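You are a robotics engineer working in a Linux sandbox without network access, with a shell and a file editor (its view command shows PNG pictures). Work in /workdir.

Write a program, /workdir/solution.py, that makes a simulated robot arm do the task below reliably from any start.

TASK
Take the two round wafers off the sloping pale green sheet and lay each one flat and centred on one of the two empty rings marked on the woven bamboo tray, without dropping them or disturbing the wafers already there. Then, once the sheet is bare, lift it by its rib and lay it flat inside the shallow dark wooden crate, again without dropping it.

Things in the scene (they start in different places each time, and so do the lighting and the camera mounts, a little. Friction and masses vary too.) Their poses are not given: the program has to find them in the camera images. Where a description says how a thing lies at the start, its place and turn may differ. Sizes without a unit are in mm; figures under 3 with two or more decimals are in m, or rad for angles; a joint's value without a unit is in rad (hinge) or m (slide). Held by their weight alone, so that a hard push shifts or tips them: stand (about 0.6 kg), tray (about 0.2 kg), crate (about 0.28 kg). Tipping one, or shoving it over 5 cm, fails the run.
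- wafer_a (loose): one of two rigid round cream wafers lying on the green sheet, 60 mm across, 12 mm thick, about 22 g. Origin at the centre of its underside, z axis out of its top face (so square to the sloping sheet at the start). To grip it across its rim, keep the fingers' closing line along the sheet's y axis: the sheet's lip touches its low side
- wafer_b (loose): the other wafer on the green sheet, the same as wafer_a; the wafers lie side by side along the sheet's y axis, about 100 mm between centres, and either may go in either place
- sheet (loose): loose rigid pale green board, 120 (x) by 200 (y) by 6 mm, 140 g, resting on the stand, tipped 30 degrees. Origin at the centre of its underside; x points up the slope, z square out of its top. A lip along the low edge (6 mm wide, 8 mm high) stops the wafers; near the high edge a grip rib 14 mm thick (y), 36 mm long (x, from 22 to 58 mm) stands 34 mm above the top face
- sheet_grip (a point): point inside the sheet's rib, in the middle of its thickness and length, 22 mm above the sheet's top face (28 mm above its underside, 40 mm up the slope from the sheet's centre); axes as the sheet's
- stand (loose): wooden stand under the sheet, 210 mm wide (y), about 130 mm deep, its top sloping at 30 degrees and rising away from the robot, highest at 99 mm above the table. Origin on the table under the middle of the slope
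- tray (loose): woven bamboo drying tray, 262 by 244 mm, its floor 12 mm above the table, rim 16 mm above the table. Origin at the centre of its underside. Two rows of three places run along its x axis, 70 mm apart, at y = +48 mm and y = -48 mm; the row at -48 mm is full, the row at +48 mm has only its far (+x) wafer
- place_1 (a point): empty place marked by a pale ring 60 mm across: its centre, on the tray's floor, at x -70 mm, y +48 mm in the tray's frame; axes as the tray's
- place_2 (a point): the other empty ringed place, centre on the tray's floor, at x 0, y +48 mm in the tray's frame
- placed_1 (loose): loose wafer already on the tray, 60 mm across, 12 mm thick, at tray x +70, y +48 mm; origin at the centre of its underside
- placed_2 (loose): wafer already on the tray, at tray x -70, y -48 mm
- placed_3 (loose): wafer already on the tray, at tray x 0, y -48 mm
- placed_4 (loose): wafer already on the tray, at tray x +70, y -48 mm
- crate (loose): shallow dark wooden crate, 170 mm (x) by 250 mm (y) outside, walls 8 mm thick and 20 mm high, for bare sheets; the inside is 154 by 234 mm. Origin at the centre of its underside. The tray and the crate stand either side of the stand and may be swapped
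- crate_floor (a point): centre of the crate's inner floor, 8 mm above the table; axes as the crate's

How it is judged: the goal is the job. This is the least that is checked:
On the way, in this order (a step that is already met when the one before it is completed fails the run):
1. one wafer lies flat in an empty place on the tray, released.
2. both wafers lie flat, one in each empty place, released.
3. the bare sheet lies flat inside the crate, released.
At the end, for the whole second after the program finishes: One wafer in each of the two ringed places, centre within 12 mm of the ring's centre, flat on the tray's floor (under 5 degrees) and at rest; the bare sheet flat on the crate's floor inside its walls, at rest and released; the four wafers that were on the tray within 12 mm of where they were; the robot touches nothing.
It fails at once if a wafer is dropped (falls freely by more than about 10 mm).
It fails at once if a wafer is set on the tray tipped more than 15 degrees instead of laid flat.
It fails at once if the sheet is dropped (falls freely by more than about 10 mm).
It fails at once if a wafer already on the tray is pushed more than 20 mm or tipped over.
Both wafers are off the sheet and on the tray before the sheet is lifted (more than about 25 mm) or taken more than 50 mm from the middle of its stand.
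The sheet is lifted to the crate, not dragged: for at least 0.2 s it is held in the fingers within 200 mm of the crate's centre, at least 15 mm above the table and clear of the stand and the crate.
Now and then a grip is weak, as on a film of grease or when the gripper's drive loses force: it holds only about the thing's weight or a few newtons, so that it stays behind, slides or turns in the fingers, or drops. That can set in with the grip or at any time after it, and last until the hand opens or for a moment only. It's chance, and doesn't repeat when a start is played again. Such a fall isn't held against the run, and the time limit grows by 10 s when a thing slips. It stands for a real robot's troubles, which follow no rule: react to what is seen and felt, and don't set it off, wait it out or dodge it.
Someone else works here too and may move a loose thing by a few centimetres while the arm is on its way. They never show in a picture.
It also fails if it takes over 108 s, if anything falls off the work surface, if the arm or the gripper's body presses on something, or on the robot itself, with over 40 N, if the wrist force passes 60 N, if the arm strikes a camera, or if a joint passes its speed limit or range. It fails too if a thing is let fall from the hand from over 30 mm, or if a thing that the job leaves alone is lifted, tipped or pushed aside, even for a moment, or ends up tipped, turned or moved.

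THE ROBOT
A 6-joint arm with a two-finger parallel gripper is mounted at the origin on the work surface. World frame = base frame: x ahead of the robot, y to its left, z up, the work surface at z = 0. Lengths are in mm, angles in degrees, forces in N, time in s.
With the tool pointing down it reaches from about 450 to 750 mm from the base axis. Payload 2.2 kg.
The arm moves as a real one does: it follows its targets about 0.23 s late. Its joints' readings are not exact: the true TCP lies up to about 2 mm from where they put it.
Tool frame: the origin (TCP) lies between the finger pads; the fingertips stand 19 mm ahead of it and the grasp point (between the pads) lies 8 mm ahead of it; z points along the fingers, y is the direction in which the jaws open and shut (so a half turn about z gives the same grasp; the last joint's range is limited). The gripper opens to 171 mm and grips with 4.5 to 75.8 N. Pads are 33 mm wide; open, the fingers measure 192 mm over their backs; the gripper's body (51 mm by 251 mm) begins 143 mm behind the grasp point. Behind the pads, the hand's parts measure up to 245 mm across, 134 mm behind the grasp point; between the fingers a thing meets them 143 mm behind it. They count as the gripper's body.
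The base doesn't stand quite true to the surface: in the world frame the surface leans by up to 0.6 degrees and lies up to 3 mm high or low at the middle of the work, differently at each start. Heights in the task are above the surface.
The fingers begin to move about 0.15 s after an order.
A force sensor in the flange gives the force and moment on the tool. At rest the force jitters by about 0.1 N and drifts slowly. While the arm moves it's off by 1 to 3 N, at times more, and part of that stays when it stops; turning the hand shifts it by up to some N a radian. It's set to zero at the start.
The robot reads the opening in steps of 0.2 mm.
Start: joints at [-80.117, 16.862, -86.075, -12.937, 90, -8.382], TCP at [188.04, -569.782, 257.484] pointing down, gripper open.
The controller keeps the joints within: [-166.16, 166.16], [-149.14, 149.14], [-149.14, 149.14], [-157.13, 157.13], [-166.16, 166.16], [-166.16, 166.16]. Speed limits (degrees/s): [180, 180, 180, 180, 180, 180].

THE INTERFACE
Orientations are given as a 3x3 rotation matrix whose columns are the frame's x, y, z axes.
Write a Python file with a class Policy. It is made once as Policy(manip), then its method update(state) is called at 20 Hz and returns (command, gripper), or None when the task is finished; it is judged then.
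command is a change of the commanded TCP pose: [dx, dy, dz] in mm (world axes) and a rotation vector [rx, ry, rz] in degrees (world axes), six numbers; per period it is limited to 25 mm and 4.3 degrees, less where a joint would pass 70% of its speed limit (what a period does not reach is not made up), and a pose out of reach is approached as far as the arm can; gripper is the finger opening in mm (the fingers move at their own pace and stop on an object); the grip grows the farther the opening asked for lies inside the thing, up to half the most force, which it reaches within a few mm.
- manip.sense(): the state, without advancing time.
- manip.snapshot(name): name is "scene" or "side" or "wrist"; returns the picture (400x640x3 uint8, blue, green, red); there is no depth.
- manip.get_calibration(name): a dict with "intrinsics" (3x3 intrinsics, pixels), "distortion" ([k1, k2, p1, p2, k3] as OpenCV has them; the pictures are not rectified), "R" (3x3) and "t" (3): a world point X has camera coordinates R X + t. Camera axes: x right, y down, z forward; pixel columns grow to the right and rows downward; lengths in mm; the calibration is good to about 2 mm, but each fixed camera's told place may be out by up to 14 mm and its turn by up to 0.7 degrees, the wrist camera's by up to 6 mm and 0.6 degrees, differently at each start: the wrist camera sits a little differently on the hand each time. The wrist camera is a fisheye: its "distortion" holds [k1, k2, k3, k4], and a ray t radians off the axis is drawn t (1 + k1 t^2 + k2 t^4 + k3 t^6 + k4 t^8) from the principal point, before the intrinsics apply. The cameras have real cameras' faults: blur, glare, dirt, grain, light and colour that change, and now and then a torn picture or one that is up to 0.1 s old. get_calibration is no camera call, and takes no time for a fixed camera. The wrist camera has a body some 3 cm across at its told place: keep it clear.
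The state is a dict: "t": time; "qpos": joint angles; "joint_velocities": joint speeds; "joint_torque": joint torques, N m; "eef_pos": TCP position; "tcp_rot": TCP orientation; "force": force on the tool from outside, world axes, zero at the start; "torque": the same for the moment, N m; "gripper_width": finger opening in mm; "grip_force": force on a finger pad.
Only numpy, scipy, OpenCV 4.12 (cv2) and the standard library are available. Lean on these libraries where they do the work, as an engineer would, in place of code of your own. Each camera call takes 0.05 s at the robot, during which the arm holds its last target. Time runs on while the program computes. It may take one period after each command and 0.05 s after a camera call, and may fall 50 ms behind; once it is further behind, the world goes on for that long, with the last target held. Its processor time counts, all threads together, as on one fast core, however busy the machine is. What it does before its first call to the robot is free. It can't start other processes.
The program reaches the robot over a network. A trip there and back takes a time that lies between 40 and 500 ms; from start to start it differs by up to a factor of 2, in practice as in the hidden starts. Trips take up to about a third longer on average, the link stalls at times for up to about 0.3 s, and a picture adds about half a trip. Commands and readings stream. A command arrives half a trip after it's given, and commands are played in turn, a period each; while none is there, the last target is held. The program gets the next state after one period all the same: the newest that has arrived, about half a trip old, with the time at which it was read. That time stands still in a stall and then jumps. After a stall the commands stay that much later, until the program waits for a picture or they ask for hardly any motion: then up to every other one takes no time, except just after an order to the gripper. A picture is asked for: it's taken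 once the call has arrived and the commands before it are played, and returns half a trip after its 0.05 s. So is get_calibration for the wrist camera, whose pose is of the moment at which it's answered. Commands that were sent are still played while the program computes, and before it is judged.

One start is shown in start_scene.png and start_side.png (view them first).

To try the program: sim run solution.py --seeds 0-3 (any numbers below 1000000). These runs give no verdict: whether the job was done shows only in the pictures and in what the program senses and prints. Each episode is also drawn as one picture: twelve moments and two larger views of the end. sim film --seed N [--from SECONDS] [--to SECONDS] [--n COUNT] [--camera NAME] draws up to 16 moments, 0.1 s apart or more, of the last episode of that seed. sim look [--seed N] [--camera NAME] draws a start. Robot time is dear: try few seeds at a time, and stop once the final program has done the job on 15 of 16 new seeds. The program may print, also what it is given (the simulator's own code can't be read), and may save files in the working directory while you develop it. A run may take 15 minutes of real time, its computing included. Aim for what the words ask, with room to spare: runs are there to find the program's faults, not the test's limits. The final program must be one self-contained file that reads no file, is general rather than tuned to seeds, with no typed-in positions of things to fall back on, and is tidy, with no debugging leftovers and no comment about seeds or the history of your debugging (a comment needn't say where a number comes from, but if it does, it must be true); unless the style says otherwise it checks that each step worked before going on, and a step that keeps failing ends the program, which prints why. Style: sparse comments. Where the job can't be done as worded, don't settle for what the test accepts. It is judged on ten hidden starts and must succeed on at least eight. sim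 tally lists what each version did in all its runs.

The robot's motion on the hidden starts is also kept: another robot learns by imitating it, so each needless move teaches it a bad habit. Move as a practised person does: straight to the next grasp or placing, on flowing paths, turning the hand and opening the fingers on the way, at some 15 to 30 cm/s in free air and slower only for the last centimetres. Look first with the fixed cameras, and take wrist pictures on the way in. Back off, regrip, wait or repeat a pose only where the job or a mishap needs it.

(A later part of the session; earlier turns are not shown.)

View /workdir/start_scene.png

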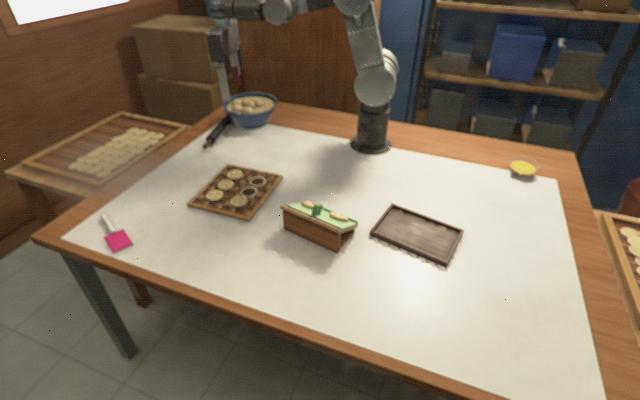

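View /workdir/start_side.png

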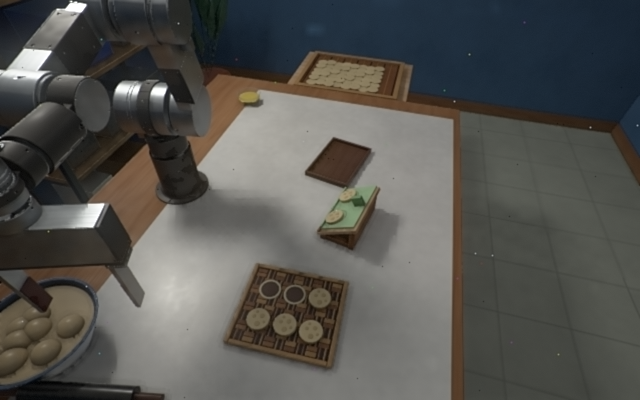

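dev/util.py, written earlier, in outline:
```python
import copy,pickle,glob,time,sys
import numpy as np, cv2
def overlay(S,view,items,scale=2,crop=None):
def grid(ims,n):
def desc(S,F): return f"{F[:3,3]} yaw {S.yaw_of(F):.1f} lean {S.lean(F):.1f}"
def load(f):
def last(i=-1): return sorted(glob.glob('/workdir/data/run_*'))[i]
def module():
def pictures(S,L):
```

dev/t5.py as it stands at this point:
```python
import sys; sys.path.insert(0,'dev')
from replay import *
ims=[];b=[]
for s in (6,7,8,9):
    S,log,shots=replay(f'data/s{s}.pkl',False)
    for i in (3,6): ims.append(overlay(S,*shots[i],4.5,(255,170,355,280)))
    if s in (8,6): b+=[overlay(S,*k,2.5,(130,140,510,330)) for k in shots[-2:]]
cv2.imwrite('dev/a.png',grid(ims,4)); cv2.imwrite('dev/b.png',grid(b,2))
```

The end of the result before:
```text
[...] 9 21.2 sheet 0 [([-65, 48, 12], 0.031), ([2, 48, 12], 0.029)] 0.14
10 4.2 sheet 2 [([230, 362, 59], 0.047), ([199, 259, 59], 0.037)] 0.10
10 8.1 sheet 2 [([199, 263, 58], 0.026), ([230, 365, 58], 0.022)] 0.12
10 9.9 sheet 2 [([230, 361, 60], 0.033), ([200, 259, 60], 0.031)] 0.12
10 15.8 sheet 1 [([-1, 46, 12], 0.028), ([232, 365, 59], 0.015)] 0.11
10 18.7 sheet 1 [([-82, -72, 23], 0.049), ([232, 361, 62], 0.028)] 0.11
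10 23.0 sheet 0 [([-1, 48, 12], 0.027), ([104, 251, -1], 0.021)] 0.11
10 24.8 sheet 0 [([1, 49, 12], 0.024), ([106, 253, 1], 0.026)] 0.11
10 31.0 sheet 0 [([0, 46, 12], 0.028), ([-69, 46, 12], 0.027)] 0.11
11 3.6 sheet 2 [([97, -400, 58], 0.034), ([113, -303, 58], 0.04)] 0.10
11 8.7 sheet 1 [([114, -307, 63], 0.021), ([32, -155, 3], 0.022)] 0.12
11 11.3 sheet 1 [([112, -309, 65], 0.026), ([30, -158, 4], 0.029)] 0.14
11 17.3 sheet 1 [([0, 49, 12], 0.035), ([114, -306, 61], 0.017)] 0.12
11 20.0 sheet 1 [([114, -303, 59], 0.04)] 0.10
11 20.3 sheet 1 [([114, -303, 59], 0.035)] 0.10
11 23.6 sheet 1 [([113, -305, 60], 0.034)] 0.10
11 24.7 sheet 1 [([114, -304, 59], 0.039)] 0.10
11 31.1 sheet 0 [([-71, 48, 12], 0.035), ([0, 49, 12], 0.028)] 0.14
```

```bash
cd /workdir && cat > dev/t14.py <<'E'
import sys; sys.path.insert(0,'dev')
from util import *
S=module(); globals().update({k:v for k,v in S.__dict__.items() if not k.startswith('__')})
def feat(v,w):
    im,seen=v.plan(w@shift(z=12),(20,20),2)
    if not seen.any(): return None
    b,g,r=im[seen].T
    return np.array([np.median(g),np.percentile(g,20),np.median((np.minimum(r,g)-b)/(g+.1)),np.median((r-g-.05)/(g+.1))])
ims=[]
for s in (3,6,7,8,9,10,11,12,13,14,15,16):
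    L=load(f'data/s{s}.pkl'); P,told,mk=pictures(S,L); v=mk(P[0]); C=shift(*WORK_CENTRE); half=np.subtract(WORK_HALF,130)
    st=search_sheet(v,0,[(SHEET_HEIGHT,SLOPE,0)],ON_TABLE); u=v.without(st[0],STAND_HULL); tr=find_tray(u,C,PLACES,half,48); cr=find_crate(u.without(tr[0],TRAY_HULL),C,half,48)
    sc=Scene(st[0],tr[0],cr[0]); M=find_mount(mk(P[1]),told)[0]
    for k in P[1:]:
        if k[2]['gripper_width']<70 or k[0]!='wrist': continue
        v=mk(k,M); sc.see_stand(v); sc.see_tray(v)
        for w in find_wafers(sc.without_laid(v),sc.place((0,0)),(135,120),.2,.2):
            w,sup=sc.refine_wafer(v,w)
            if sup>.45:
                ref=[feat(v,x) for x in sc.laid()]; ref=np.median([x for x in ref if x is not None],0)
                print(len(ims),s,'%.1f'%k[2]['t'],offset(sc.tray,w).round(),'sup %.2f r %.3f'%(sup,roughness(v,w)),feat(v,w),ref)
                im=v.plan(w@shift(z=12),(48,48),1)[0]; im=(255*np.clip(im*.8,0,1)).astype('u1').copy(); cv2.circle(im,(48,48),30,(0,0,255),1); cv2.putText(im,str(len(ims)),(2,12),0,.45,(255,0,0),1); ims.append(im)
cv2.imwrite('dev/a.png',grid(ims,13))
E
python3 dev/t14.py
```

View /workdir/dev/a.png

```text
0 3 3.9 [-72. -99.  20.] sup 0.50 r 0.353 [0.33 0.33 0.23 0.12] [0.75 0.7  0.19 0.03]
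1 3 3.9 [ 87. 116.  16.] sup 0.52 r 0.106 [0.53 0.35 0.23 0.16] [0.75 0.7  0.19 0.03]
2 3 3.9 [98. 61. 22.] sup 0.52 r 0.206 [0.38 0.22 0.22 0.13] [0.75 0.7  0.19 0.03]
3 3 3.9 [-3. 54. 12.] sup 1.00 r 0.024 [0.3  0.3  0.07 0.08] [0.75 0.7  0.19 0.03]
4 3 10.8 [ 4. 46. 12.] sup 0.96 r 0.040 [0.72 0.43 0.18 0.03] [0.74 0.62 0.19 0.03]
5 3 10.8 [-63.  48.  12.] sup 0.86 r 0.035 [0.25 0.24 0.1  0.12] [0.74 0.62 0.19 0.03]
6 3 10.8 [-55. 121.  16.] sup 0.62 r 0.365 [0.28 0.17 0.25 0.13] [0.74 0.62 0.19 0.03]
7 3 10.8 [-82. -86.  20.] sup 0.47 r 0.116 [0.32 0.26 0.23 0.1 ] [0.74 0.62 0.19 0.03]
8 3 13.4 [ 3. 49. 12.] sup 1.00 r 0.024 [0.79 0.74 0.2  0.04] [0.74 0.7  0.2  0.04]
9 3 13.4 [-72.  59.  12.] sup 1.00 r 0.048 [0.26 0.25 0.1  0.13] [0.74 0.7  0.2  0.04]
10 3 13.4 [ 98. -74.  21.] sup 0.54 r 0.119 [0.32 0.22 0.21 0.14] [0.74 0.7  0.2  0.04]
11 3 13.4 [-75. -79.  23.] sup 0.58 r 0.047 [0.44 0.29 0.22 0.14] [0.74 0.7  0.2  0.04]
12 3 13.4 [ 98. 112.  16.] sup 0.50 r 0.097 [0.4  0.3  0.27 0.17] [0.74 0.7  0.2  0.04]
13 3 13.4 [ 65. -78.  21.] sup 0.48 r 0.037 [0.46 0.3  0.2  0.14] [0.74 0.7  0.2  0.04]
14 3 13.4 [  7. -77.  23.] sup 0.54 r 0.039 [0.4  0.32 0.19 0.14] [0.74 0.7  0.2  0.04]
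15 3 13.4 [98. 64. 21.] sup 0.52 r 0.197 [0.37 0.23 0.23 0.14] [0.74 0.7  0.2  0.04]
16 3 13.4 [ 87. 110.  16.] sup 0.60 r 0.106 [0.38 0.26 0.25 0.17] [0.74 0.7  0.2  0.04]
17 3 13.8 [ 3. 49. 12.] sup 1.00 r 0.024 [0.79 0.74 0.2  0.04] [0.74 0.7  0.2  0.04]
18 3 13.8 [-72.  59.  12.] sup 1.00 r 0.042 [0.26 0.25 0.1  0.13] [0.74 0.7  0.2  0.04]
19 3 13.8 [ 98. -74.  21.] sup 0.56 r 0.120 [0.32 0.21 0.21 0.13] [0.74 0.7  0.2  0.04]
20 3 13.8 [-99. -77.  20.] sup 0.69 r 0.133 [0.47 0.42 0.19 0.11] [0.74 0.7  0.2  0.04]
21 3 13.8 [ 98. 112.  16.] sup 0.48 r 0.093 [0.4  0.3  0.27 0.18] [0.74 0.7  0.2  0.04]
22 3 13.8 [98. 64. 21.] sup 0.52 r 0.193 [0.36 0.23 0.23 0.14] [0.74 0.7  0.2  0.04]
23 3 13.8 [-12. -77.  22.] sup 0.56 r 0.044 [0.38 0.29 0.21 0.14] [0.74 0.7  0.2  0.04]
24 3 13.8 [ 73. 112.  16.] sup 0.46 r 0.122 [0.36 0.26 0.24 0.17] [0.74 0.7  0.2  0.04]
25 3 13.8 [103.  37.  22.] sup 0.50 r 0.155 [0.39 0.23 0.22 0.14] [0.74 0.7  0.2  0.04]
26 3 20.5 [ 4. 46. 12.] sup 0.88 r 0.029 [0.82 0.75 0.18 0.03] [0.79 0.72 0.19 0.03]
27 3 20.5 [-65.  46.  12.] sup 1.00 r 0.042 [0.74 0.46 0.18 0.03] [0.79 0.72 0.19 0.03]
28 3 20.5 [101. -97.  16.] sup 0.46 r 0.155 [0.42 0.22 0.21 0.13] [0.79 0.72 0.19 0.03]
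29 6 4.1 [ 108. -109.   16.] sup 0.56 r 0.127 [0.49 0.33 0.2  0.12] [0.94 0.89 0.19 0.04]
30 6 4.1 [ -68. -109.   16.] sup 0.49 r 0.087 [0.5  0.32 0.23 0.14] [0.94 0.89 0.19 0.04]
31 6 4.1 [102.  67.  22.] sup 0.60 r 0.080 [0.48 0.41 0.24 0.16] [0.94 0.89 0.19 0.04]
32 6 4.1 [ -95. -117.   16.] sup 0.50 r 0.067 [0.57 0.5  0.25 0.14] [0.94 0.89 0.19 0.04]
33 6 4.1 [-68.  35.  12.] sup 0.96 r 0.068 [0.36 0.34 0.1  0.08] [0.94 0.89 0.19 0.04]
34 6 4.1 [42. 72. 20.] sup 0.58 r 0.065 [0.47 0.41 0.21 0.12] [0.94 0.89 0.19 0.04]
35 6 4.1 [110. -88.  20.] sup 0.46 r 0.099 [0.5  0.37 0.21 0.13] [0.94 0.89 0.19 0.04]
36 6 4.1 [106.  34.  22.] sup 0.50 r 0.119 [0.47 0.35 0.22 0.15] [0.94 0.89 0.19 0.04]
37 6 4.5 [ 107. -109.   16.] sup 0.54 r 0.116 [0.5  0.32 0.2  0.14] [0.91 0.85 0.19 0.04]
38 6 4.5 [ -68. -109.   16.] sup 0.46 r 0.088 [0.45 0.29 0.23 0.16] [0.91 0.85 0.19 0.04]
39 6 4.5 [103.  65.  22.] sup 0.60 r 0.071 [0.49 0.41 0.23 0.17] [0.91 0.85 0.19 0.04]
40 6 4.5 [-68.  35.  12.] sup 0.96 r 0.067 [0.35 0.33 0.11 0.08] [0.91 0.85 0.19 0.04]
41 6 4.5 [-1. 35. 12.] sup 0.81 r 0.067 [0.37 0.36 0.11 0.1 ] [0.91 0.85 0.19 0.04]
42 6 4.5 [105. -51.  22.] sup 0.52 r 0.132 [0.52 0.35 0.21 0.14] [0.91 0.85 0.19 0.04]
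43 6 4.5 [  13. -112.   16.] sup 0.54 r 0.094 [0.5  0.39 0.23 0.16] [0.91 0.85 0.19 0.04]
44 6 4.5 [80. 75. 22.] sup 0.60 r 0.052 [0.47 0.38 0.21 0.14] [0.91 0.85 0.19 0.04]
45 6 4.5 [104.  34.  22.] sup 0.56 r 0.127 [0.5  0.37 0.22 0.15] [0.91 0.85 0.19 0.04]
46 6 11.2 [ 5. 49. 12.] sup 1.00 r 0.031 [0.94 0.86 0.17 0.04] [0.8  0.75 0.17 0.03]
47 6 11.2 [65. 92. 20.] sup 0.54 r 0.048 [0.68 0.59 0.08 0.03] [0.8  0.75 0.17 0.03]
48 6 11.2 [-53.   5.  18.] sup 0.56 r 0.146 [0.65 0.47 0.1  0.05] [0.8  0.75 0.17 0.03]
49 6 11.2 [-78. -84.  21.] sup 0.50 r 0.103 [0.51 0.42 0.18 0.1 ] [0.8  0.75 0.17 0.03]
50 6 11.2 [116.  50.  20.] sup 0.48 r 0.125 [0.55 0.34 0.18 0.12] [0.8  0.75 0.17 0.03]
51 6 11.2 [-57. 124.  16.] sup 0.50 r 0.092 [0.57 0.5  0.18 0.09] [0.8  0.75 0.17 0.03]
52 6 13.9 [ 6. 48. 12.] sup 0.98 r 0.023 [0.98 0.94 0.18 0.04] [0.98 0.92 0.18 0.04]
53 6 13.9 [104.  74.  20.] sup 0.54 r 0.063 [0.59 0.52 0.18 0.11] [0.98 0.92 0.18 0.04]
54 6 13.9 [ 105. -103.   16.] sup 0.50 r 0.041 [0.6  0.53 0.09 0.02] [0.98 0.92 0.18 0.04]
55 6 13.9 [104.  41.  22.] sup 0.50 r 0.098 [0.58 0.47 0.16 0.08] [0.98 0.92 0.18 0.04]
56 6 13.9 [80. 79. 22.] sup 0.46 r 0.060 [0.59 0.52 0.15 0.09] [0.98 0.92 0.18 0.04]
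57 6 13.9 [-59.  89.  14.] sup 0.50 r 0.072 [0.56 0.48 0.15 0.1 ] [0.98 0.92 0.18 0.04]
58 6 13.9 [  65. -106.   15.] sup 0.65 r 0.070 [0.55 0.42 0.18 0.11] [0.98 0.92 0.18 0.04]
59 6 20.4 [-62.  51.  12.] sup 0.83 r 0.026 [1.   0.93 0.17 0.04] [0.79 0.75 0.18 0.03]
60 6 20.4 [ 5. 50. 12.] sup 0.96 r 0.029 [0.98 0.94 0.18 0.04] [0.79 0.75 0.18 0.03]
61 6 20.4 [101. -87.  20.] sup 0.50 r 0.194 [0.34 0.24 0.18 0.11] [0.79 0.75 0.18 0.03]
62 6 20.4 [-108.  119.   16.] sup 0.45 r 0.276 [0.46 0.28 0.07 0.08] [0.79 0.75 0.18 0.03]
63 6 22.2 [-67.  48.  12.] sup 0.58 r 0.021 [1.   0.94 0.16 0.03] [0.86 0.8  0.18 0.04]
64 6 22.2 [ 5. 50. 12.] sup 0.85 r 0.025 [0.95 0.89 0.18 0.04] [0.86 0.8  0.18 0.04]
65 6 22.2 [111.  91.  16.] sup 0.54 r 0.118 [0.52 0.4  0.2  0.13] [0.86 0.8  0.18 0.04]
66 6 22.2 [ 79. 104.  15.] sup 0.46 r 0.101 [0.59 0.44 0.17 0.11] [0.86 0.8  0.18 0.04]
67 7 3.9 [101. -71.  20.] sup 0.56 r 0.164 [0.33 0.24 0.22 0.13] [0.77 0.72 0.18 0.03]
68 7 3.9 [-109.  -71.   20.] sup 0.58 r 0.116 [0.31 0.22 0.19 0.13] [0.77 0.72 0.18 0.03]
69 7 3.9 [-66. -78.  23.] sup 0.56 r 0.041 [0.41 0.3  0.21 0.13] [0.77 0.72 0.18 0.03]
70 7 3.9 [ 30. -34.  24.] sup 0.54 r 0.120 [0.72 0.35 0.18 0.04] [0.77 0.72 0.18 0.03]
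71 7 3.9 [101.  66.  22.] sup 0.52 r 0.163 [0.44 0.28 0.2  0.11] [0.77 0.72 0.18 0.03]
72 7 3.9 [101. -24.  22.] sup 0.48 r 0.170 [0.4  0.25 0.21 0.12] [0.77 0.72 0.18 0.03]
73 7 3.9 [-137.  -30.   15.] sup 0.52 r 0.023 [0.49 0.48 0.15 0.07] [0.77 0.72 0.18 0.03]
74 7 3.9 [33. 62. 20.] sup 0.52 r 0.221 [0.39 0.27 0.16 0.05] [0.77 0.72 0.18 0.03]
75 7 4.2 [101. -73.  20.] sup 0.46 r 0.151 [0.33 0.23 0.22 0.13] [0.77 0.72 0.18 0.03]
76 7 4.2 [110. 110.  16.] sup 0.46 r 0.090 [0.51 0.37 0.26 0.14] [0.77 0.72 0.18 0.03]
77 7 4.2 [-108.  -72.   20.] sup 0.54 r 0.120 [0.31 0.23 0.2  0.13] [0.77 0.72 0.18 0.03]
78 7 4.2 [-65. -78.  22.] sup 0.50 r 0.045 [0.39 0.27 0.21 0.13] [0.77 0.72 0.18 0.03]
79 7 4.2 [102.  66.  22.] sup 0.58 r 0.169 [0.42 0.28 0.21 0.11] [0.77 0.72 0.18 0.03]
80 7 4.2 [ 86. 109.  16.] sup 0.46 r 0.107 [0.41 0.3  0.23 0.15] [0.77 0.72 0.18 0.03]
81 7 4.2 [101. -24.  22.] sup 0.52 r 0.172 [0.38 0.26 0.21 0.12] [0.77 0.72 0.18 0.03]
82 7 4.2 [ 30. -34.  24.] sup 0.52 r 0.127 [0.73 0.35 0.18 0.04] [0.77 0.72 0.18 0.03]
83 7 4.2 [52. 59. 24.] sup 0.52 r 0.067 [0.78 0.36 0.18 0.03] [0.77 0.72 0.18 0.03]
84 7 10.3 [ 3. 45. 12.] sup 0.62 r 0.028 [0.89 0.82 0.18 0.04] [0.92 0.85 0.18 0.03]
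85 7 10.3 [-63. -83.  22.] sup 0.52 r 0.176 [0.43 0.28 0.22 0.16] [0.92 0.85 0.18 0.03]
86 7 10.3 [-55. 124.  16.] sup 0.60 r 0.257 [0.6  0.58 0.2  0.12] [0.92 0.85 0.18 0.03]
87 7 13.3 [ 3. 48. 12.] sup 1.00 r 0.022 [0.77 0.72 0.18 0.03] [0.74 0.7  0.19 0.03]
88 7 13.3 [101. -67.  22.] sup 0.48 r 0.129 [0.33 0.24 0.21 0.12] [0.74 0.7  0.19 0.03]
89 7 13.3 [104. 118.  16.] sup 0.46 r 0.074 [0.45 0.36 0.26 0.15] [0.74 0.7  0.19 0.03]
90 7 13.3 [-104.  -66.   21.] sup 0.46 r 0.116 [0.29 0.22 0.19 0.12] [0.74 0.7  0.19 0.03]
91 7 13.3 [-64. -70.  24.] sup 0.46 r 0.041 [0.36 0.26 0.2  0.12] [0.74 0.7  0.19 0.03]
92 7 13.3 [102.  71.  22.] sup 0.60 r 0.148 [0.42 0.28 0.2  0.1 ] [0.74 0.7  0.19 0.03]
93 7 13.3 [120. -27.  19.] sup 0.67 r 0.053 [0.48 0.32 0.22 0.11] [0.74 0.7  0.19 0.03]
94 7 13.3 [121.  17.  16.] sup 0.69 r 0.073 [0.46 0.3  0.22 0.11] [0.74 0.7  0.19 0.03]
95 7 20.3 [-65.  46.  12.] sup 0.83 r 0.031 [0.88 0.8  0.19 0.04] [0.94 0.86 0.18 0.04]
96 7 20.3 [ 2. 45. 12.] sup 0.92 r 0.026 [0.95 0.87 0.18 0.04] [0.94 0.86 0.18 0.04]
97 8 4.0 [ 105. -114.   16.] sup 0.50 r 0.140 [0.33 0.22 0.19 0.09] [0.63 0.59 0.18 0.02]
98 8 4.0 [101.  68.  22.] sup 0.54 r 0.077 [0.4  0.32 0.22 0.16] [0.63 0.59 0.18 0.02]
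99 8 4.0 [ -67. -112.   16.] sup 0.60 r 0.073 [0.37 0.26 0.21 0.12] [0.63 0.59 0.18 0.02]
100 8 4.0 [-105. -112.   16.] sup 0.56 r 0.135 [0.32 0.21 0.19 0.12] [0.63 0.59 0.18 0.02]
101 8 4.0 [90. 74. 21.] sup 0.50 r 0.046 [0.44 0.34 0.22 0.15] [0.63 0.59 0.18 0.02]
102 8 4.0 [103.  33.  22.] sup 0.60 r 0.163 [0.37 0.26 0.19 0.12] [0.63 0.59 0.18 0.02]
103 8 4.0 [-61. -18.  21.] sup 0.62 r 0.109 [0.36 0.25 0.16 0.1 ] [0.63 0.59 0.18 0.02]
104 8 4.4 [ 105. -115.   16.] sup 0.46 r 0.162 [0.33 0.2  0.19 0.1 ] [0.63 0.59 0.18 0.02]
105 8 4.4 [101.  68.  22.] sup 0.58 r 0.079 [0.41 0.32 0.23 0.16] [0.63 0.59 0.18 0.02]
106 8 4.4 [  -1. -112.   16.] sup 0.54 r 0.116 [0.35 0.26 0.18 0.11] [0.63 0.59 0.18 0.02]
107 8 4.4 [90. 74. 21.] sup 0.46 r 0.043 [0.44 0.34 0.22 0.16] [0.63 0.59 0.18 0.02]
108 8 4.4 [ -67. -114.   16.] sup 0.60 r 0.078 [0.38 0.26 0.21 0.13] [0.63 0.59 0.18 0.02]
109 8 4.4 [-104. -113.   16.] sup 0.54 r 0.143 [0.31 0.21 0.18 0.12] [0.63 0.59 0.18 0.02]
110 8 4.4 [105.  32.  22.] sup 0.56 r 0.158 [0.37 0.26 0.2  0.13] [0.63 0.59 0.18 0.02]
111 8 4.4 [-61. -19.  21.] sup 0.60 r 0.109 [0.36 0.25 0.17 0.11] [0.63 0.59 0.18 0.02]
112 8 11.0 [ 4. 50. 12.] sup 0.92 r 0.038 [0.72 0.56 0.17 0.04] [0.93 0.87 0.17 0.04]
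113 8 11.0 [-75. -92.  20.] sup 0.47 r 0.073 [0.67 0.59 0.11 0.06] [0.93 0.87 0.17 0.04]
114 8 11.0 [111. -91.  16.] sup 0.46 r 0.184 [0.38 0.24 0.17 0.1 ] [0.93 0.87 0.17 0.04]
115 8 11.0 [119.  89.  16.] sup 0.46 r 0.144 [0.46 0.3  0.2  0.13] [0.93 0.87 0.17 0.04]
116 8 11.0 [-90.   4.  12.] sup 0.67 r 0.143 [0.53 0.45 0.21 0.15] [0.93 0.87 0.17 0.04]
117 8 13.5 [ 3. 49. 12.] sup 1.00 r 0.023 [0.65 0.62 0.19 0.03] [0.75 0.7  0.19 0.03]
118 8 13.5 [100.  77.  20.] sup 0.65 r 0.114 [0.28 0.22 0.23 0.13] [0.75 0.7  0.19 0.03]
119 8 13.5 [ 105. -104.   16.] sup 0.50 r 0.169 [0.3  0.21 0.2  0.1 ] [0.75 0.7  0.19 0.03]
120 8 13.5 [-103.  -59.   22.] sup 0.48 r 0.172 [0.37 0.26 0.17 0.07] [0.75 0.7  0.19 0.03]
121 8 13.7 [ 3. 49. 12.] sup 0.98 r 0.023 [0.65 0.62 0.19 0.03] [0.75 0.7  0.19 0.03]
122 8 13.7 [100.  76.  20.] sup 0.52 r 0.122 [0.29 0.23 0.23 0.13] [0.75 0.7  0.19 0.03]
123 8 20.1 [ 3. 50. 12.] sup 0.83 r 0.028 [0.75 0.69 0.17 0.04] [0.86 0.78 0.16 0.04]
124 8 20.1 [-68.  49.  12.] sup 0.85 r 0.037 [0.61 0.5  0.16 0.03] [0.86 0.78 0.16 0.04]
125 9 3.9 [96. 67. 21.] sup 0.48 r 0.039 [0.63 0.57 0.14 0.08] [0.99 0.94 0.16 0.02]
126 9 3.9 [13. 78. 12.] sup 0.60 r 0.038 [0.68 0.61 0.1  0.03] [0.99 0.94 0.16 0.02]
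127 9 3.9 [  98. -119.   16.] sup 0.46 r 0.093 [0.51 0.44 0.15 0.09] [0.99 0.94 0.16 0.02]
128 9 3.9 [-63.  82.  12.] sup 0.52 r 0.050 [0.68 0.62 0.09 0.02] [0.99 0.94 0.16 0.02]
129 9 3.9 [-67. -18.  22.] sup 0.50 r 0.060 [0.67 0.57 0.1  0.04] [0.99 0.94 0.16 0.02]
130 9 3.9 [ 97. -53.  23.] sup 0.60 r 0.085 [0.6  0.5  0.15 0.07] [0.99 0.94 0.16 0.02]
131 9 3.9 [ -26. -120.   16.] sup 0.48 r 0.083 [0.58 0.49 0.13 0.08] [0.99 0.94 0.16 0.02]
132 9 3.9 [ -67. -104.   15.] sup 0.54 r 0.079 [0.54 0.44 0.1  0.04] [0.99 0.94 0.16 0.02]
133 9 3.9 [97. -5. 18.] sup 0.48 r 0.068 [0.51 0.46 0.11 0.06] [0.99 0.94 0.16 0.02]
134 9 3.9 [82. 70. 23.] sup 0.54 r 0.029 [0.62 0.57 0.13 0.06] [0.99 0.94 0.16 0.02]
135 9 3.9 [  14. -105.   15.] sup 0.58 r 0.080 [0.56 0.46 0.13 0.08] [0.99 0.94 0.16 0.02]
136 9 3.9 [-91.  17.  12.] sup 0.46 r 0.051 [ 0.68  0.63  0.08 -0.  ] [0.99 0.94 0.16 0.02]
137 9 3.9 [-42.  75.  12.] sup 0.50 r 0.035 [0.66 0.61 0.08 0.03] [0.99 0.94 0.16 0.02]
138 9 11.1 [ 4. 48. 12.] sup 1.00 r 0.030 [ 0.71  0.61  0.13 -0.01] [0.81 0.65 0.18 0.02]
139 9 13.8 [98. 71. 21.] sup 0.54 r 0.050 [0.63 0.58 0.14 0.07] [1.01 0.94 0.16 0.02]
140 9 13.8 [ 2. 47. 12.] sup 1.00 r 0.019 [1.01 0.96 0.15 0.01] [1.01 0.94 0.16 0.02]
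141 9 13.8 [-67.  82.  12.] sup 0.54 r 0.058 [0.68 0.62 0.09 0.03] [1.01 0.94 0.16 0.02]
142 9 13.8 [-99. -98.  15.] sup 0.56 r 0.131 [0.54 0.4  0.11 0.03] [1.01 0.94 0.16 0.02]
143 9 13.8 [-99.  -9.  18.] sup 0.73 r 0.070 [0.72 0.58 0.09 0.03] [1.01 0.94 0.16 0.02]
144 9 13.8 [-115.   68.   15.] sup 0.65 r 0.064 [0.64 0.61 0.07 0.01] [1.01 0.94 0.16 0.02]
145 9 13.8 [97. 41. 23.] sup 0.46 r 0.079 [0.68 0.57 0.15 0.05] [1.01 0.94 0.16 0.02]
146 9 13.8 [ 98. -60.  22.] sup 0.50 r 0.123 [0.61 0.48 0.16 0.07] [1.01 0.94 0.16 0.02]
147 9 13.8 [78. 77. 22.] sup 0.60 r 0.039 [0.63 0.58 0.12 0.05] [1.01 0.94 0.16 0.02]
148 9 13.8 [100.  -1.  14.] sup 0.48 r 0.091 [0.56 0.48 0.13 0.07] [1.01 0.94 0.16 0.02]
149 9 13.8 [-24. -99.  15.] sup 0.56 r 0.091 [0.5  0.41 0.12 0.08] [1.01 0.94 0.16 0.02]
150 9 13.8 [  15. -113.   16.] sup 0.50 r 0.103 [0.53 0.45 0.15 0.11] [1.01 0.94 0.16 0.02]
151 9 21.2 [-65.  48.  12.] sup 0.59 r 0.031 [0.78 0.59 0.16 0.02] [0.98 0.85 0.18 0.04]
152 9 21.2 [ 2. 48. 12.] sup 1.00 r 0.029 [0.84 0.7  0.16 0.02] [0.98 0.85 0.18 0.04]
153 10 4.2 [-30. -73.  23.] sup 0.59 r 0.040 [0.3  0.28 0.22 0.15] [0.6  0.56 0.18 0.01]
154 10 4.2 [ 5. 54. 12.] sup 1.00 r 0.462 [ 0.47  0.27  0.12 -0.02] [0.6  0.56 0.18 0.01]
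155 10 4.2 [108. -75.  20.] sup 0.50 r 0.165 [0.31 0.22 0.2  0.12] [0.6  0.56 0.18 0.01]
156 10 4.2 [-25. -73.  21.] sup 0.93 r 0.049 [0.3  0.28 0.21 0.15] [0.6  0.56 0.18 0.01]
157 10 4.2 [125. -39.  16.] sup 0.46 r 0.114 [0.41 0.26 0.2  0.1 ] [0.6  0.56 0.18 0.01]
158 10 8.1 [-27. 101.  15.] sup 0.64 r 0.191 [0.57 0.56 0.24 0.14] [0.65 0.61 0.18 0.02]
159 10 8.1 [  6. 103.  15.] sup 0.62 r 0.098 [0.63 0.6  0.18 0.1 ] [0.65 0.61 0.18 0.02]
160 10 8.1 [-63. -86.  21.] sup 0.50 r 0.126 [0.32 0.2  0.2  0.1 ] [0.65 0.61 0.18 0.02]
161 10 8.1 [-50.  57.  12.] sup 0.64 r 0.276 [0.33 0.25 0.12 0.02] [0.65 0.61 0.18 0.02]
162 10 8.1 [-87. -83.  20.] sup 0.65 r 0.143 [0.4  0.32 0.23 0.12] [0.65 0.61 0.18 0.02]
163 10 9.9 [20. 62. 18.] sup 0.57 r 0.262 [ 0.44  0.33  0.12 -0.03] [0.61 0.56 0.18 0.01]
164 10 9.9 [-14. -79.  21.] sup 0.46 r 0.096 [0.3  0.24 0.2  0.1 ] [0.61 0.56 0.18 0.01]
165 10 9.9 [124. -39.  19.] sup 0.52 r 0.109 [0.45 0.26 0.2  0.09] [0.61 0.56 0.18 0.01]
166 10 15.8 [-1. 46. 12.] sup 0.81 r 0.028 [0.58 0.49 0.18 0.02] [0.62 0.57 0.18 0.01]
167 10 18.7 [-82. -72.  23.] sup 0.74 r 0.049 [0.36 0.26 0.18 0.13] [0.62 0.57 0.18 0.02]
168 10 18.7 [111. -70.  20.] sup 0.75 r 0.166 [0.31 0.22 0.2  0.13] [0.62 0.57 0.18 0.02]
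169 10 18.7 [126. -35.  16.] sup 0.48 r 0.110 [0.42 0.26 0.21 0.11] [0.62 0.57 0.18 0.02]
170 10 23.0 [-1. 48. 12.] sup 0.93 r 0.027 [0.78 0.73 0.17 0.03] [0.67 0.64 0.17 0.03]
< truncated lines 172-217 >
....15] [1.07 1.   0.19 0.05]
217 12 11.4 [-104.   80.   14.] sup 0.58 r inf None [1.07 1.   0.19 0.05]
218 12 14.1 [ 0. 46. 12.] sup 1.00 r 0.019 [1.04 0.99 0.11 0.02] [0.99 0.93 0.16 0.04]
219 12 14.1 [ 97. -68.  22.] sup 0.58 r 0.108 [0.45 0.38 0.14 0.1 ] [0.99 0.93 0.16 0.04]
220 12 14.1 [-108.  -69.   20.] sup 0.45 r 0.163 [0.42 0.34 0.16 0.14] [0.99 0.93 0.16 0.04]
221 12 14.1 [-74. -68.  24.] sup 0.46 r 0.098 [0.63 0.42 0.17 0.09] [0.99 0.93 0.16 0.04]
222 12 14.1 [ 98. 117.  16.] sup 0.50 r 0.115 [0.47 0.32 0.21 0.13] [0.99 0.93 0.16 0.04]
223 12 14.1 [  2. -71.  23.] sup 0.60 r 0.069 [0.43 0.36 0.12 0.1 ] [0.99 0.93 0.16 0.04]
224 12 20.2 [-73.  50.  12.] sup 0.92 r 0.029 [1.   0.94 0.2  0.05] [0.98 0.92 0.19 0.05]
225 12 20.2 [ 1. 46. 12.] sup 1.00 r 0.030 [1.03 0.96 0.2  0.05] [0.98 0.92 0.19 0.05]
226 12 20.2 [103. -87.  20.] sup 0.52 r 0.176 [0.45 0.36 0.15 0.11] [0.98 0.92 0.19 0.05]
227 12 20.2 [-101.  -89.   20.] sup 0.46 r 0.273 [0.46 0.29 0.24 0.18] [0.98 0.92 0.19 0.05]
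228 12 20.2 [102. -51.  22.] sup 0.48 r 0.188 [0.54 0.34 0.19 0.13] [0.98 0.92 0.19 0.05]
229 12 20.2 [-123.  -23.   16.] sup 0.50 r 0.231 [0.36 0.27 0.05 0.09] [0.98 0.92 0.19 0.05]
230 12 20.2 [71. 49. 24.] sup 0.62 r 0.031 [0.87 0.81 0.2  0.04] [0.98 0.92 0.19 0.05]
231 12 20.2 [107.  50.  22.] sup 0.46 r 0.217 [0.55 0.31 0.24 0.17] [0.98 0.92 0.19 0.05]
232 13 4.2 [100. -75.  20.] sup 0.48 r 0.135 [0.36 0.24 0.22 0.14] [0.76 0.72 0.19 0.03]
233 13 4.2 [ 22. -69.  23.] sup 0.71 r 0.069 [0.31 0.26 0.23 0.16] [0.76 0.72 0.19 0.03]
234 13 4.2 [-20. -78.  21.] sup 0.62 r 0.105 [0.34 0.25 0.21 0.09] [0.76 0.72 0.19 0.03]
235 13 4.2 [108. 109.  16.] sup 0.48 r 0.089 [0.51 0.36 0.26 0.16] [0.76 0.72 0.19 0.03]
236 13 4.2 [ 90. 113.  16.] sup 0.46 r 0.095 [0.44 0.32 0.25 0.16] [0.76 0.72 0.19 0.03]
237 13 4.2 [100. -25.  22.] sup 0.50 r 0.168 [0.4  0.27 0.21 0.13] [0.76 0.72 0.19 0.03]
238 13 4.2 [ 59. -79.  21.] sup 0.52 r 0.051 [0.42 0.26 0.23 0.15] [0.76 0.72 0.19 0.03]
239 13 7.5 [101. -77.  20.] sup 0.46 r 0.168 [0.34 0.23 0.22 0.14] [0.76 0.72 0.19 0.03]
240 13 7.5 [109. 107.  16.] sup 0.50 r 0.101 [0.5  0.36 0.25 0.15] [0.76 0.72 0.19 0.03]
241 13 7.5 [ 92. 115.  16.] sup 0.50 r 0.098 [0.49 0.38 0.23 0.15] [0.76 0.72 0.19 0.03]
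242 13 7.5 [103. -27.  22.] sup 0.46 r 0.175 [0.41 0.26 0.21 0.13] [0.76 0.72 0.19 0.03]
243 13 8.7 [100. -75.  20.] sup 0.48 r 0.144 [0.35 0.24 0.22 0.13] [0.75 0.71 0.19 0.03]
244 13 8.7 [109. 109.  16.] sup 0.48 r 0.095 [0.51 0.36 0.26 0.16] [0.75 0.71 0.19 0.03]
245 13 8.7 [-22. -84.  20.] sup 0.65 r 0.114 [0.28 0.2  0.2  0.07] [0.75 0.71 0.19 0.03]
246 13 8.7 [ 22. -72.  23.] sup 0.60 r 0.069 [0.29 0.24 0.22 0.15] [0.75 0.71 0.19 0.03]
247 13 8.7 [ 91. 109.  16.] sup 0.58 r 0.101 [0.4  0.29 0.23 0.16] [0.75 0.71 0.19 0.03]
248 13 8.7 [-53.  67.  12.] sup 0.73 r 0.052 [0.26 0.25 0.2  0.09] [0.75 0.71 0.19 0.03]
249 13 8.7 [ 66. -79.  21.] sup 0.56 r 0.051 [0.44 0.27 0.23 0.14] [0.75 0.71 0.19 0.03]
250 13 14.9 [ 1. 47. 12.] sup 0.94 r 0.035 [0.49 0.44 0.18 0.01] [0.66 0.6  0.17 0.02]
251 13 14.9 [-56. 121.  16.] sup 0.56 r 0.233 [0.25 0.17 0.2  0.11] [0.66 0.6  0.17 0.02]
252 13 17.6 [-0. 49. 12.] sup 1.00 r 0.022 [0.62 0.58 0.19 0.02] [0.75 0.71 0.19 0.03]
253 13 17.6 [ 99. -67.  22.] sup 0.46 r 0.147 [0.33 0.24 0.22 0.14] [0.75 0.71 0.19 0.03]
254 13 17.6 [-19. -70.  22.] sup 0.51 r 0.042 [0.39 0.33 0.23 0.17] [0.75 0.71 0.19 0.03]
255 13 17.6 [101. 118.  16.] sup 0.50 r 0.094 [0.52 0.37 0.27 0.16] [0.75 0.71 0.19 0.03]
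256 13 17.6 [99. 68. 22.] sup 0.62 r 0.156 [0.43 0.28 0.21 0.12] [0.75 0.71 0.19 0.03]
257 13 17.6 [ 99. -22.  22.] sup 0.52 r 0.142 [0.4  0.28 0.21 0.13] [0.75 0.71 0.19 0.03]
258 13 17.6 [ 22. -69.  23.] sup 0.52 r 0.047 [0.34 0.29 0.23 0.17] [0.75 0.71 0.19 0.03]
259 13 24.3 [ 0. 47. 12.] sup 1.00 r 0.030 [0.74 0.66 0.18 0.02] [0.7  0.64 0.18 0.02]
260 13 24.3 [-69.  47.  12.] sup 0.92 r 0.035 [0.48 0.44 0.18 0.01] [0.7  0.64 0.18 0.02]
261 13 24.3 [ 99. -87.  20.] sup 0.50 r 0.194 [0.34 0.21 0.23 0.13] [0.7  0.64 0.18 0.02]
262 14 3.8 [-7. 27. 12.] sup 0.90 r 0.120 [ 0.29  0.27  0.01 -0.02] [0.72 0.69 0.19 0.03]
263 14 3.8 [103.  61.  22.] sup 0.65 r 0.074 [0.4  0.32 0.23 0.16] [0.72 0.69 0.19 0.03]
264 14 3.8 [ 105. -122.   15.] sup 0.56 r 0.140 [0.44 0.28 0.2  0.15] [0.72 0.69 0.19 0.03]
265 14 3.8 [20. 75. 12.] sup 0.64 r 0.092 [0.35 0.26 0.2  0.14] [0.72 0.69 0.19 0.03]
266 14 3.8 [ 26. -97.  20.] sup 0.52 r 0.161 [0.29 0.23 0.18 0.15] [0.72 0.69 0.19 0.03]
267 14 13.1 [-1. 48. 12.] sup 0.94 r 0.034 [0.78 0.61 0.19 0.04] [0.89 0.82 0.19 0.04]
268 14 13.1 [-63. -83.  22.] sup 0.48 r 0.090 [0.52 0.41 0.13 0.05] [0.89 0.82 0.19 0.04]
269 14 13.1 [ -85. -108.   16.] sup 0.68 r 0.052 [0.61 0.53 0.13 0.04] [0.89 0.82 0.19 0.04]
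270 14 16.1 [88. 71. 22.] sup 0.58 r 0.056 [0.38 0.29 0.22 0.16] [0.75 0.71 0.19 0.03]
271 14 16.1 [  64. -114.   16.] sup 0.58 r 0.098 [0.41 0.26 0.25 0.16] [0.75 0.71 0.19 0.03]
272 14 16.1 [54. 71. 22.] sup 0.81 r 0.045 [0.35 0.31 0.23 0.17] [0.75 0.71 0.19 0.03]
273 14 22.6 [-1. 48. 12.] sup 0.98 r 0.026 [0.91 0.84 0.19 0.04] [0.93 0.85 0.19 0.04]
274 14 22.6 [-69.  49.  12.] sup 0.90 r 0.032 [0.82 0.74 0.19 0.04] [0.93 0.85 0.19 0.04]
275 14 22.6 [102. -84.  20.] sup 0.54 r 0.130 [0.58 0.48 0.09 0.04] [0.93 0.85 0.19 0.04]
276 15 4.2 [93. 69. 21.] sup 0.62 r 0.046 [0.39 0.3  0.21 0.18] [0.7  0.65 0.19 0.02]
277 15 4.2 [  63. -116.   16.] sup 0.61 r 0.090 [0.37 0.23 0.24 0.16] [0.7  0.65 0.19 0.02]
278 15 4.2 [51. 75. 21.] sup 0.75 r 0.046 [0.33 0.26 0.19 0.14] [0.7  0.65 0.19 0.02]
279 15 4.2 [ 105. -116.   16.] sup 0.46 r 0.133 [0.37 0.24 0.2  0.2 ] [0.7  0.65 0.19 0.02]
280 15 4.2 [112.  65.  20.] sup 0.48 r 0.085 [0.4  0.29 0.21 0.18] [0.7  0.65 0.19 0.02]
281 15 4.2 [ 88. -45.  24.] sup 0.58 r 0.100 [0.48 0.33 0.2  0.12] [0.7  0.65 0.19 0.02]
282 15 10.9 [ 11. -52.  24.] sup 0.92 r 0.021 [0.82 0.78 0.17 0.01] [0.83 0.78 0.17 0.  ]
283 15 10.9 [114.  96.  16.] sup 0.50 r 0.116 [0.51 0.38 0.21 0.14] [0.83 0.78 0.17 0.  ]
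284 15 10.9 [ 96. 104.  15.] sup 0.54 r 0.126 [0.47 0.35 0.18 0.13] [0.83 0.78 0.17 0.  ]
285 15 10.9 [  70. -102.   15.] sup 0.50 r 0.108 [0.54 0.33 0.16 0.15] [0.83 0.78 0.17 0.  ]
286 15 14.3 [ 105. -121.   16.] sup 0.47 r 0.153 [0.46 0.27 0.2  0.14] [0.72 0.67 0.19 0.01]
287 15 14.3 [ 64. -11.  20.] sup 0.52 r 0.084 [0.39 0.33 0.24 0.14] [0.72 0.67 0.19 0.01]
288 15 14.3 [93. 77. 21.] sup 0.63 r 0.062 [0.39 0.29 0.22 0.17] [0.72 0.67 0.19 0.01]
289 15 14.3 [114.  72.  20.] sup 0.48 r 0.091 [0.42 0.31 0.23 0.18] [0.72 0.67 0.19 0.01]
290 15 21.1 [ 12. -52.  24.] sup 0.92 r 0.024 [0.83 0.78 0.18 0.01] [0.84 0.79 0.18 0.01]
291 15 21.1 [ 2. 49. 12.] sup 0.92 r 0.037 [0.76 0.52 0.18 0.  ] [0.84 0.79 0.18 0.01]
292 15 21.1 [-93.   5.  12.] sup 0.64 r 0.129 [0.49 0.39 0.23 0.1 ] [0.84 0.79 0.18 0.01]
293 15 21.1 [116. -51.  20.] sup 0.46 r 0.123 [0.6  0.38 0.12 0.1 ] [0.84 0.79 0.18 0.01]
294 15 22.9 [ 11. -52.  24.] sup 0.90 r 0.021 [0.82 0.78 0.17 0.  ] [0.83 0.78 0.17 0.  ]
295 15 22.9 [ 2. 48. 12.] sup 1.00 r 0.023 [0.83 0.78 0.18 0.01] [0.83 0.78 0.17 0.  ]
296 15 22.9 [ 95. 104.  15.] sup 0.54 r 0.121 [0.48 0.33 0.18 0.13] [0.83 0.78 0.17 0.  ]
297 15 26.5 [ 12. -54.  24.] sup 1.00 r 0.023 [0.81 0.76 0.19 0.02] [0.79 0.74 0.19 0.01]
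298 15 26.5 [ 2. 47. 12.] sup 0.94 r 0.022 [0.76 0.72 0.19 0.01] [0.79 0.74 0.19 0.01]
299 15 26.5 [ 54. -52.  24.] sup 0.52 r 0.054 [0.77 0.64 0.18 0.02] [0.79 0.74 0.19 0.01]
300 15 26.5 [ -70. -110.   16.] sup 0.54 r 0.097 [0.44 0.32 0.23 0.16] [0.79 0.74 0.19 0.01]
301 15 26.5 [ 107. -115.   16.] sup 0.48 r 0.111 [0.55 0.33 0.12 0.14] [0.79 0.74 0.19 0.01]
302 15 26.5 [-67.  41.  12.] sup 0.96 r 0.039 [0.26 0.25 0.08 0.13] [0.79 0.74 0.19 0.01]
303 15 26.5 [123. -64.  19.] sup 0.50 r 0.093 [0.55 0.34 0.15 0.14] [0.79 0.74 0.19 0.01]
304 15 28.7 [ 12. -54.  24.] sup 0.98 r 0.023 [0.81 0.76 0.19 0.02] [0.79 0.74 0.19 0.01]
305 15 28.7 [ 2. 47. 12.] sup 0.92 r 0.020 [0.76 0.72 0.19 0.01] [0.79 0.74 0.19 0.01]
306 15 28.7 [ -70. -108.   16.] sup 0.52 r 0.103 [0.43 0.31 0.23 0.17] [0.79 0.74 0.19 0.01]
307 15 28.7 [ 107. -115.   16.] sup 0.48 r 0.110 [0.56 0.33 0.12 0.15] [0.79 0.74 0.19 0.01]
308 15 28.7 [108. 114.  16.] sup 0.48 r 0.028 [0.65 0.47 0.04 0.  ] [0.79 0.74 0.19 0.01]
309 15 28.7 [-67.  41.  12.] sup 0.98 r 0.042 [0.26 0.25 0.09 0.13] [0.79 0.74 0.19 0.01]
310 15 28.7 [-110.   84.   15.] sup 0.50 r 0.119 [0.35 0.29 0.24 0.16] [0.79 0.74 0.19 0.01]
311 15 28.7 [123. -65.  19.] sup 0.52 r 0.082 [0.56 0.35 0.15 0.15] [0.79 0.74 0.19 0.01]
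312 15 30.8 [ 12. -54.  24.] sup 0.98 r 0.023 [0.81 0.76 0.19 0.02] [0.79 0.74 0.19 0.01]
313 15 30.8 [ 2. 47. 12.] sup 0.90 r 0.021 [0.76 0.72 0.19 0.01] [0.79 0.74 0.19 0.01]
314 15 30.8 [ -70. -108.   16.] sup 0.50 r 0.103 [0.43 0.31 0.23 0.17] [0.79 0.74 0.19 0.01]
315 15 30.8 [ 107. -115.   16.] sup 0.48 r 0.113 [0.55 0.33 0.12 0.15] [0.79 0.74 0.19 0.01]
316 15 30.8 [108. 114.  16.] sup 0.50 r 0.028 [0.65 0.46 0.04 0.  ] [0.79 0.74 0.19 0.01]
317 15 30.8 [-67.  41.  12.] sup 0.98 r 0.042 [0.26 0.25 0.08 0.13] [0.79 0.74 0.19 0.01]
318 15 30.8 [-109.   85.   15.] sup 0.48 r 0.128 [0.34 0.27 0.24 0.16] [0.79 0.74 0.19 0.01]
319 15 30.8 [123. -64.  19.] sup 0.56 r 0.083 [0.56 0.35 0.15 0.15] [0.79 0.74 0.19 0.01]
320 15 32.9 [ 12. -54.  24.] sup 0.98 r 0.023 [0.81 0.76 0.19 0.02] [0.79 0.74 0.19 0.01]
321 15 32.9 [ 2. 47. 12.] sup 0.92 r 0.021 [0.76 0.72 0.19 0.01] [0.79 0.74 0.19 0.01]
322 15 32.9 [ -70. -108.   16.] sup 0.52 r 0.102 [0.43 0.3  0.23 0.17] [0.79 0.74 0.19 0.01]
323 15 32.9 [ 107. -115.   16.] sup 0.48 r 0.112 [0.56 0.33 0.12 0.15] [0.79 0.74 0.19 0.01]
324 15 32.9 [108. 114.  16.] sup 0.48 r 0.028 [0.65 0.46 0.04 0.  ] [0.79 0.74 0.19 0.01]
325 15 32.9 [-67.  41.  12.] sup 1.00 r 0.041 [0.26 0.25 0.09 0.13] [0.79 0.74 0.19 0.01]
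326 15 32.9 [-109.   84.   15.] sup 0.52 r 0.126 [0.34 0.27 0.24 0.16] [0.79 0.74 0.19 0.01]
327 15 32.9 [123. -64.  19.] sup 0.54 r 0.088 [0.56 0.35 0.16 0.15] [0.79 0.74 0.19 0.01]
328 16 3.9 [-8. -4. 19.] sup 0.70 r 0.133 [0.69 0.44 0.08 0.02] [1.   0.92 0.14 0.02]
329 16 3.9 [-31. -66.  24.] sup 0.56 r 0.084 [0.54 0.48 0.1  0.06] [1.   0.92 0.14 0.02]
330 16 3.9 [109. -78.  20.] sup 0.54 r 0.117 [0.48 0.41 0.13 0.08] [1.   0.92 0.14 0.02]
331 16 3.9 [ 35. -74.  22.] sup 0.48 r 0.075 [0.63 0.54 0.11 0.08] [1.   0.92 0.14 0.02]
332 16 3.9 [24. 50. 18.] sup 0.46 r 0.074 [ 0.67  0.61  0.08 -0.01] [1.   0.92 0.14 0.02]
333 16 3.9 [114.  89.  16.] sup 0.48 r 0.109 [0.54 0.46 0.16 0.11] [1.   0.92 0.14 0.02]
334 16 3.9 [124.  61.  19.] sup 0.50 r 0.104 [0.71 0.55 0.14 0.09] [1.   0.92 0.14 0.02]
335 16 3.9 [12. 80. 14.] sup 0.50 r 0.134 [0.73 0.6  0.09 0.01] [1.   0.92 0.14 0.02]
336 16 8.4 [ 65. -77.  22.] sup 0.55 r 0.077 [0.5  0.43 0.15 0.09] [0.94 0.9  0.17 0.03]
337 16 8.4 [106. -77.  20.] sup 0.48 r 0.118 [0.52 0.44 0.13 0.07] [0.94 0.9  0.17 0.03]
338 16 8.4 [105.  32.  22.] sup 0.54 r 0.209 [0.49 0.4  0.14 0.08] [0.94 0.9  0.17 0.03]
339 16 8.4 [129.  88.  16.] sup 0.50 r 0.083 [ 0.76  0.65  0.05 -0.02] [0.94 0.9  0.17 0.03]
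340 16 8.6 [ 65. -77.  22.] sup 0.55 r 0.076 [0.51 0.45 0.16 0.09] [1.   0.94 0.17 0.03]
341 16 8.6 [107. -76.  20.] sup 0.46 r 0.123 [0.5  0.41 0.13 0.07] [1.   0.94 0.17 0.03]
342 16 8.6 [105.  32.  21.] sup 0.64 r 0.213 [0.52 0.42 0.14 0.09] [1.   0.94 0.17 0.03]
343 16 8.6 [ 43. -73.  23.] sup 0.47 r 0.077 [0.47 0.44 0.08 0.04] [1.   0.94 0.17 0.03]
344 16 10.7 [-23. -73.  23.] sup 0.62 r 0.060 [0.6  0.51 0.11 0.09] [1.06 1.01 0.13 0.02]
345 16 10.7 [25. 51. 18.] sup 0.48 r 0.059 [0.79 0.7  0.07 0.01] [1.06 1.01 0.13 0.02]
346 16 10.7 [-6. -3. 18.] sup 0.65 r 0.178 [0.68 0.4  0.08 0.03] [1.06 1.01 0.13 0.02]
347 16 10.7 [109. -77.  20.] sup 0.56 r 0.115 [0.46 0.4  0.13 0.07] [1.06 1.01 0.13 0.02]
348 16 10.7 [ 26. -79.  22.] sup 0.54 r 0.068 [0.59 0.49 0.11 0.08] [1.06 1.01 0.13 0.02]
349 16 10.7 [124.  63.  19.] sup 0.48 r 0.110 [0.59 0.45 0.12 0.07] [1.06 1.01 0.13 0.02]
350 16 10.7 [121. -65.  19.] sup 0.46 r 0.091 [0.57 0.43 0.12 0.07] [1.06 1.01 0.13 0.02]
351 16 10.7 [ 30. -46.  24.] sup 0.48 r 0.093 [0.92 0.62 0.12 0.03] [1.06 1.01 0.13 0.02]
352 16 10.7 [ 44. -73.  22.] sup 0.67 r 0.060 [0.57 0.46 0.1  0.07] [1.06 1.01 0.13 0.02]
353 16 14.0 [-80. -83.  21.] sup 0.77 r 0.070 [0.55 0.48 0.17 0.11] [1.03 0.96 0.15 0.02]
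354 16 14.0 [ 38. -77.  22.] sup 0.46 r 0.071 [0.74 0.61 0.09 0.05] [1.03 0.96 0.15 0.02]
355 16 14.0 [  78. -103.   15.] sup 0.48 r 0.045 [0.85 0.69 0.1  0.06] [1.03 0.96 0.15 0.02]
356 16 14.0 [128.  57.  16.] sup 0.46 r 0.133 [0.67 0.53 0.12 0.08] [1.03 0.96 0.15 0.02]
357 16 14.0 [114. -84.  16.] sup 0.58 r 0.077 [0.61 0.51 0.1  0.05] [1.03 0.96 0.15 0.02]
358 16 14.0 [-27. -78.  21.] sup 0.65 r 0.074 [0.51 0.44 0.11 0.08] [1.03 0.96 0.15 0.02]
359 16 14.0 [  3. 106.  15.] sup 0.73 r 0.072 [0.49 0.4  0.14 0.09] [1.03 0.96 0.15 0.02]
360 16 14.0 [74. 50. 24.] sup 0.46 r 0.027 [1.03 0.94 0.16 0.03] [1.03 0.96 0.15 0.02]
361 16 14.0 [ 42. -48.  24.] sup 0.52 r 0.093 [0.95 0.68 0.1  0.01] [1.03 0.96 0.15 0.02]
362 16 14.0 [114. -24.  20.] sup 0.52 r 0.101 [0.7  0.59 0.09 0.04] [1.03 0.96 0.15 0.02]
363 16 15.8 [24. 50. 18.] sup 0.52 r 0.073 [0.71 0.64 0.08 0.01] [1.07 1.   0.13 0.02]
364 16 15.8 [-23. -73.  23.] sup 0.63 r 0.064 [0.54 0.47 0.11 0.08] [1.07 1.   0.13 0.02]
365 16 15.8 [ 33. -76.  23.] sup 0.62 r 0.063 [0.62 0.53 0.11 0.08] [1.07 1.   0.13 0.02]
366 16 15.8 [111. -77.  20.] sup 0.50 r 0.103 [0.47 0.4  0.13 0.07] [1.07 1.   0.13 0.02]
367 16 15.8 [-5. -3. 18.] sup 0.71 r 0.192 [0.67 0.35 0.09 0.02] [1.07 1.   0.13 0.02]
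368 16 15.8 [126.  59.  16.] sup 0.54 r 0.116 [0.67 0.52 0.13 0.09] [1.07 1.   0.13 0.02]
369 16 15.8 [ 67. -82.  21.] sup 0.56 r 0.072 [0.58 0.51 0.14 0.09] [1.07 1.   0.13 0.02]
370 16 23.7 [-2. 45. 12.] sup 0.75 r 0.037 [0.82 0.69 0.17 0.02] [0.98 0.92 0.16 0.02]
371 16 26.4 [-2. 46. 12.] sup 1.00 r 0.035 [0.92 0.88 0.11 0.01] [1.07 1.02 0.15 0.02]
372 16 26.4 [ 34. -72.  23.] sup 0.56 r 0.043 [0.57 0.52 0.11 0.09] [1.07 1.02 0.15 0.02]
373 16 26.4 [126.  65.  16.] sup 0.50 r 0.105 [0.69 0.61 0.11 0.07] [1.07 1.02 0.15 0.02]
374 16 26.4 [-10. -68.  23.] sup 0.67 r 0.040 [0.52 0.47 0.12 0.09] [1.07 1.02 0.15 0.02]
375 16 26.4 [ 68. -73.  23.] sup 0.62 r 0.050 [0.53 0.49 0.11 0.08] [1.07 1.02 0.15 0.02]
376 16 26.4 [114. -29.  20.] sup 0.46 r 0.103 [0.58 0.44 0.14 0.06] [1.07 1.02 0.15 0.02]
377 16 26.4 [116.  13.  15.] sup 0.54 r 0.072 [0.61 0.55 0.13 0.08] [1.07 1.02 0.15 0.02]
378 16 26.4 [-80. -66.  24.] sup 0.62 r 0.094 [0.41 0.33 0.1  0.03] [1.07 1.02 0.15 0.02]
379 16 33.2 [-69.  47.  12.] sup 0.88 r 0.048 [0.56 0.47 0.17 0.02] [1.05 0.95 0.16 0.04]
380 16 33.2 [-2. 46. 12.] sup 1.00 r 0.031 [0.72 0.67 0.17 0.03] [1.05 0.95 0.16 0.04]
381 16 33.2 [-98. -86.  20.] sup 0.46 r 0.133 [0.63 0.53 0.12 0.09] [1.05 0.95 0.16 0.04]
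382 16 33.2 [-126.  -23.   16.] sup 0.54 r 0.119 [0.55 0.47 0.13 0.1 ] [1.05 0.95 0.16 0.04]
383 16 33.2 [104.  49.  22.] sup 0.46 r 0.164 [0.54 0.35 0.18 0.14] [1.05 0.95 0.16 0.04]
```

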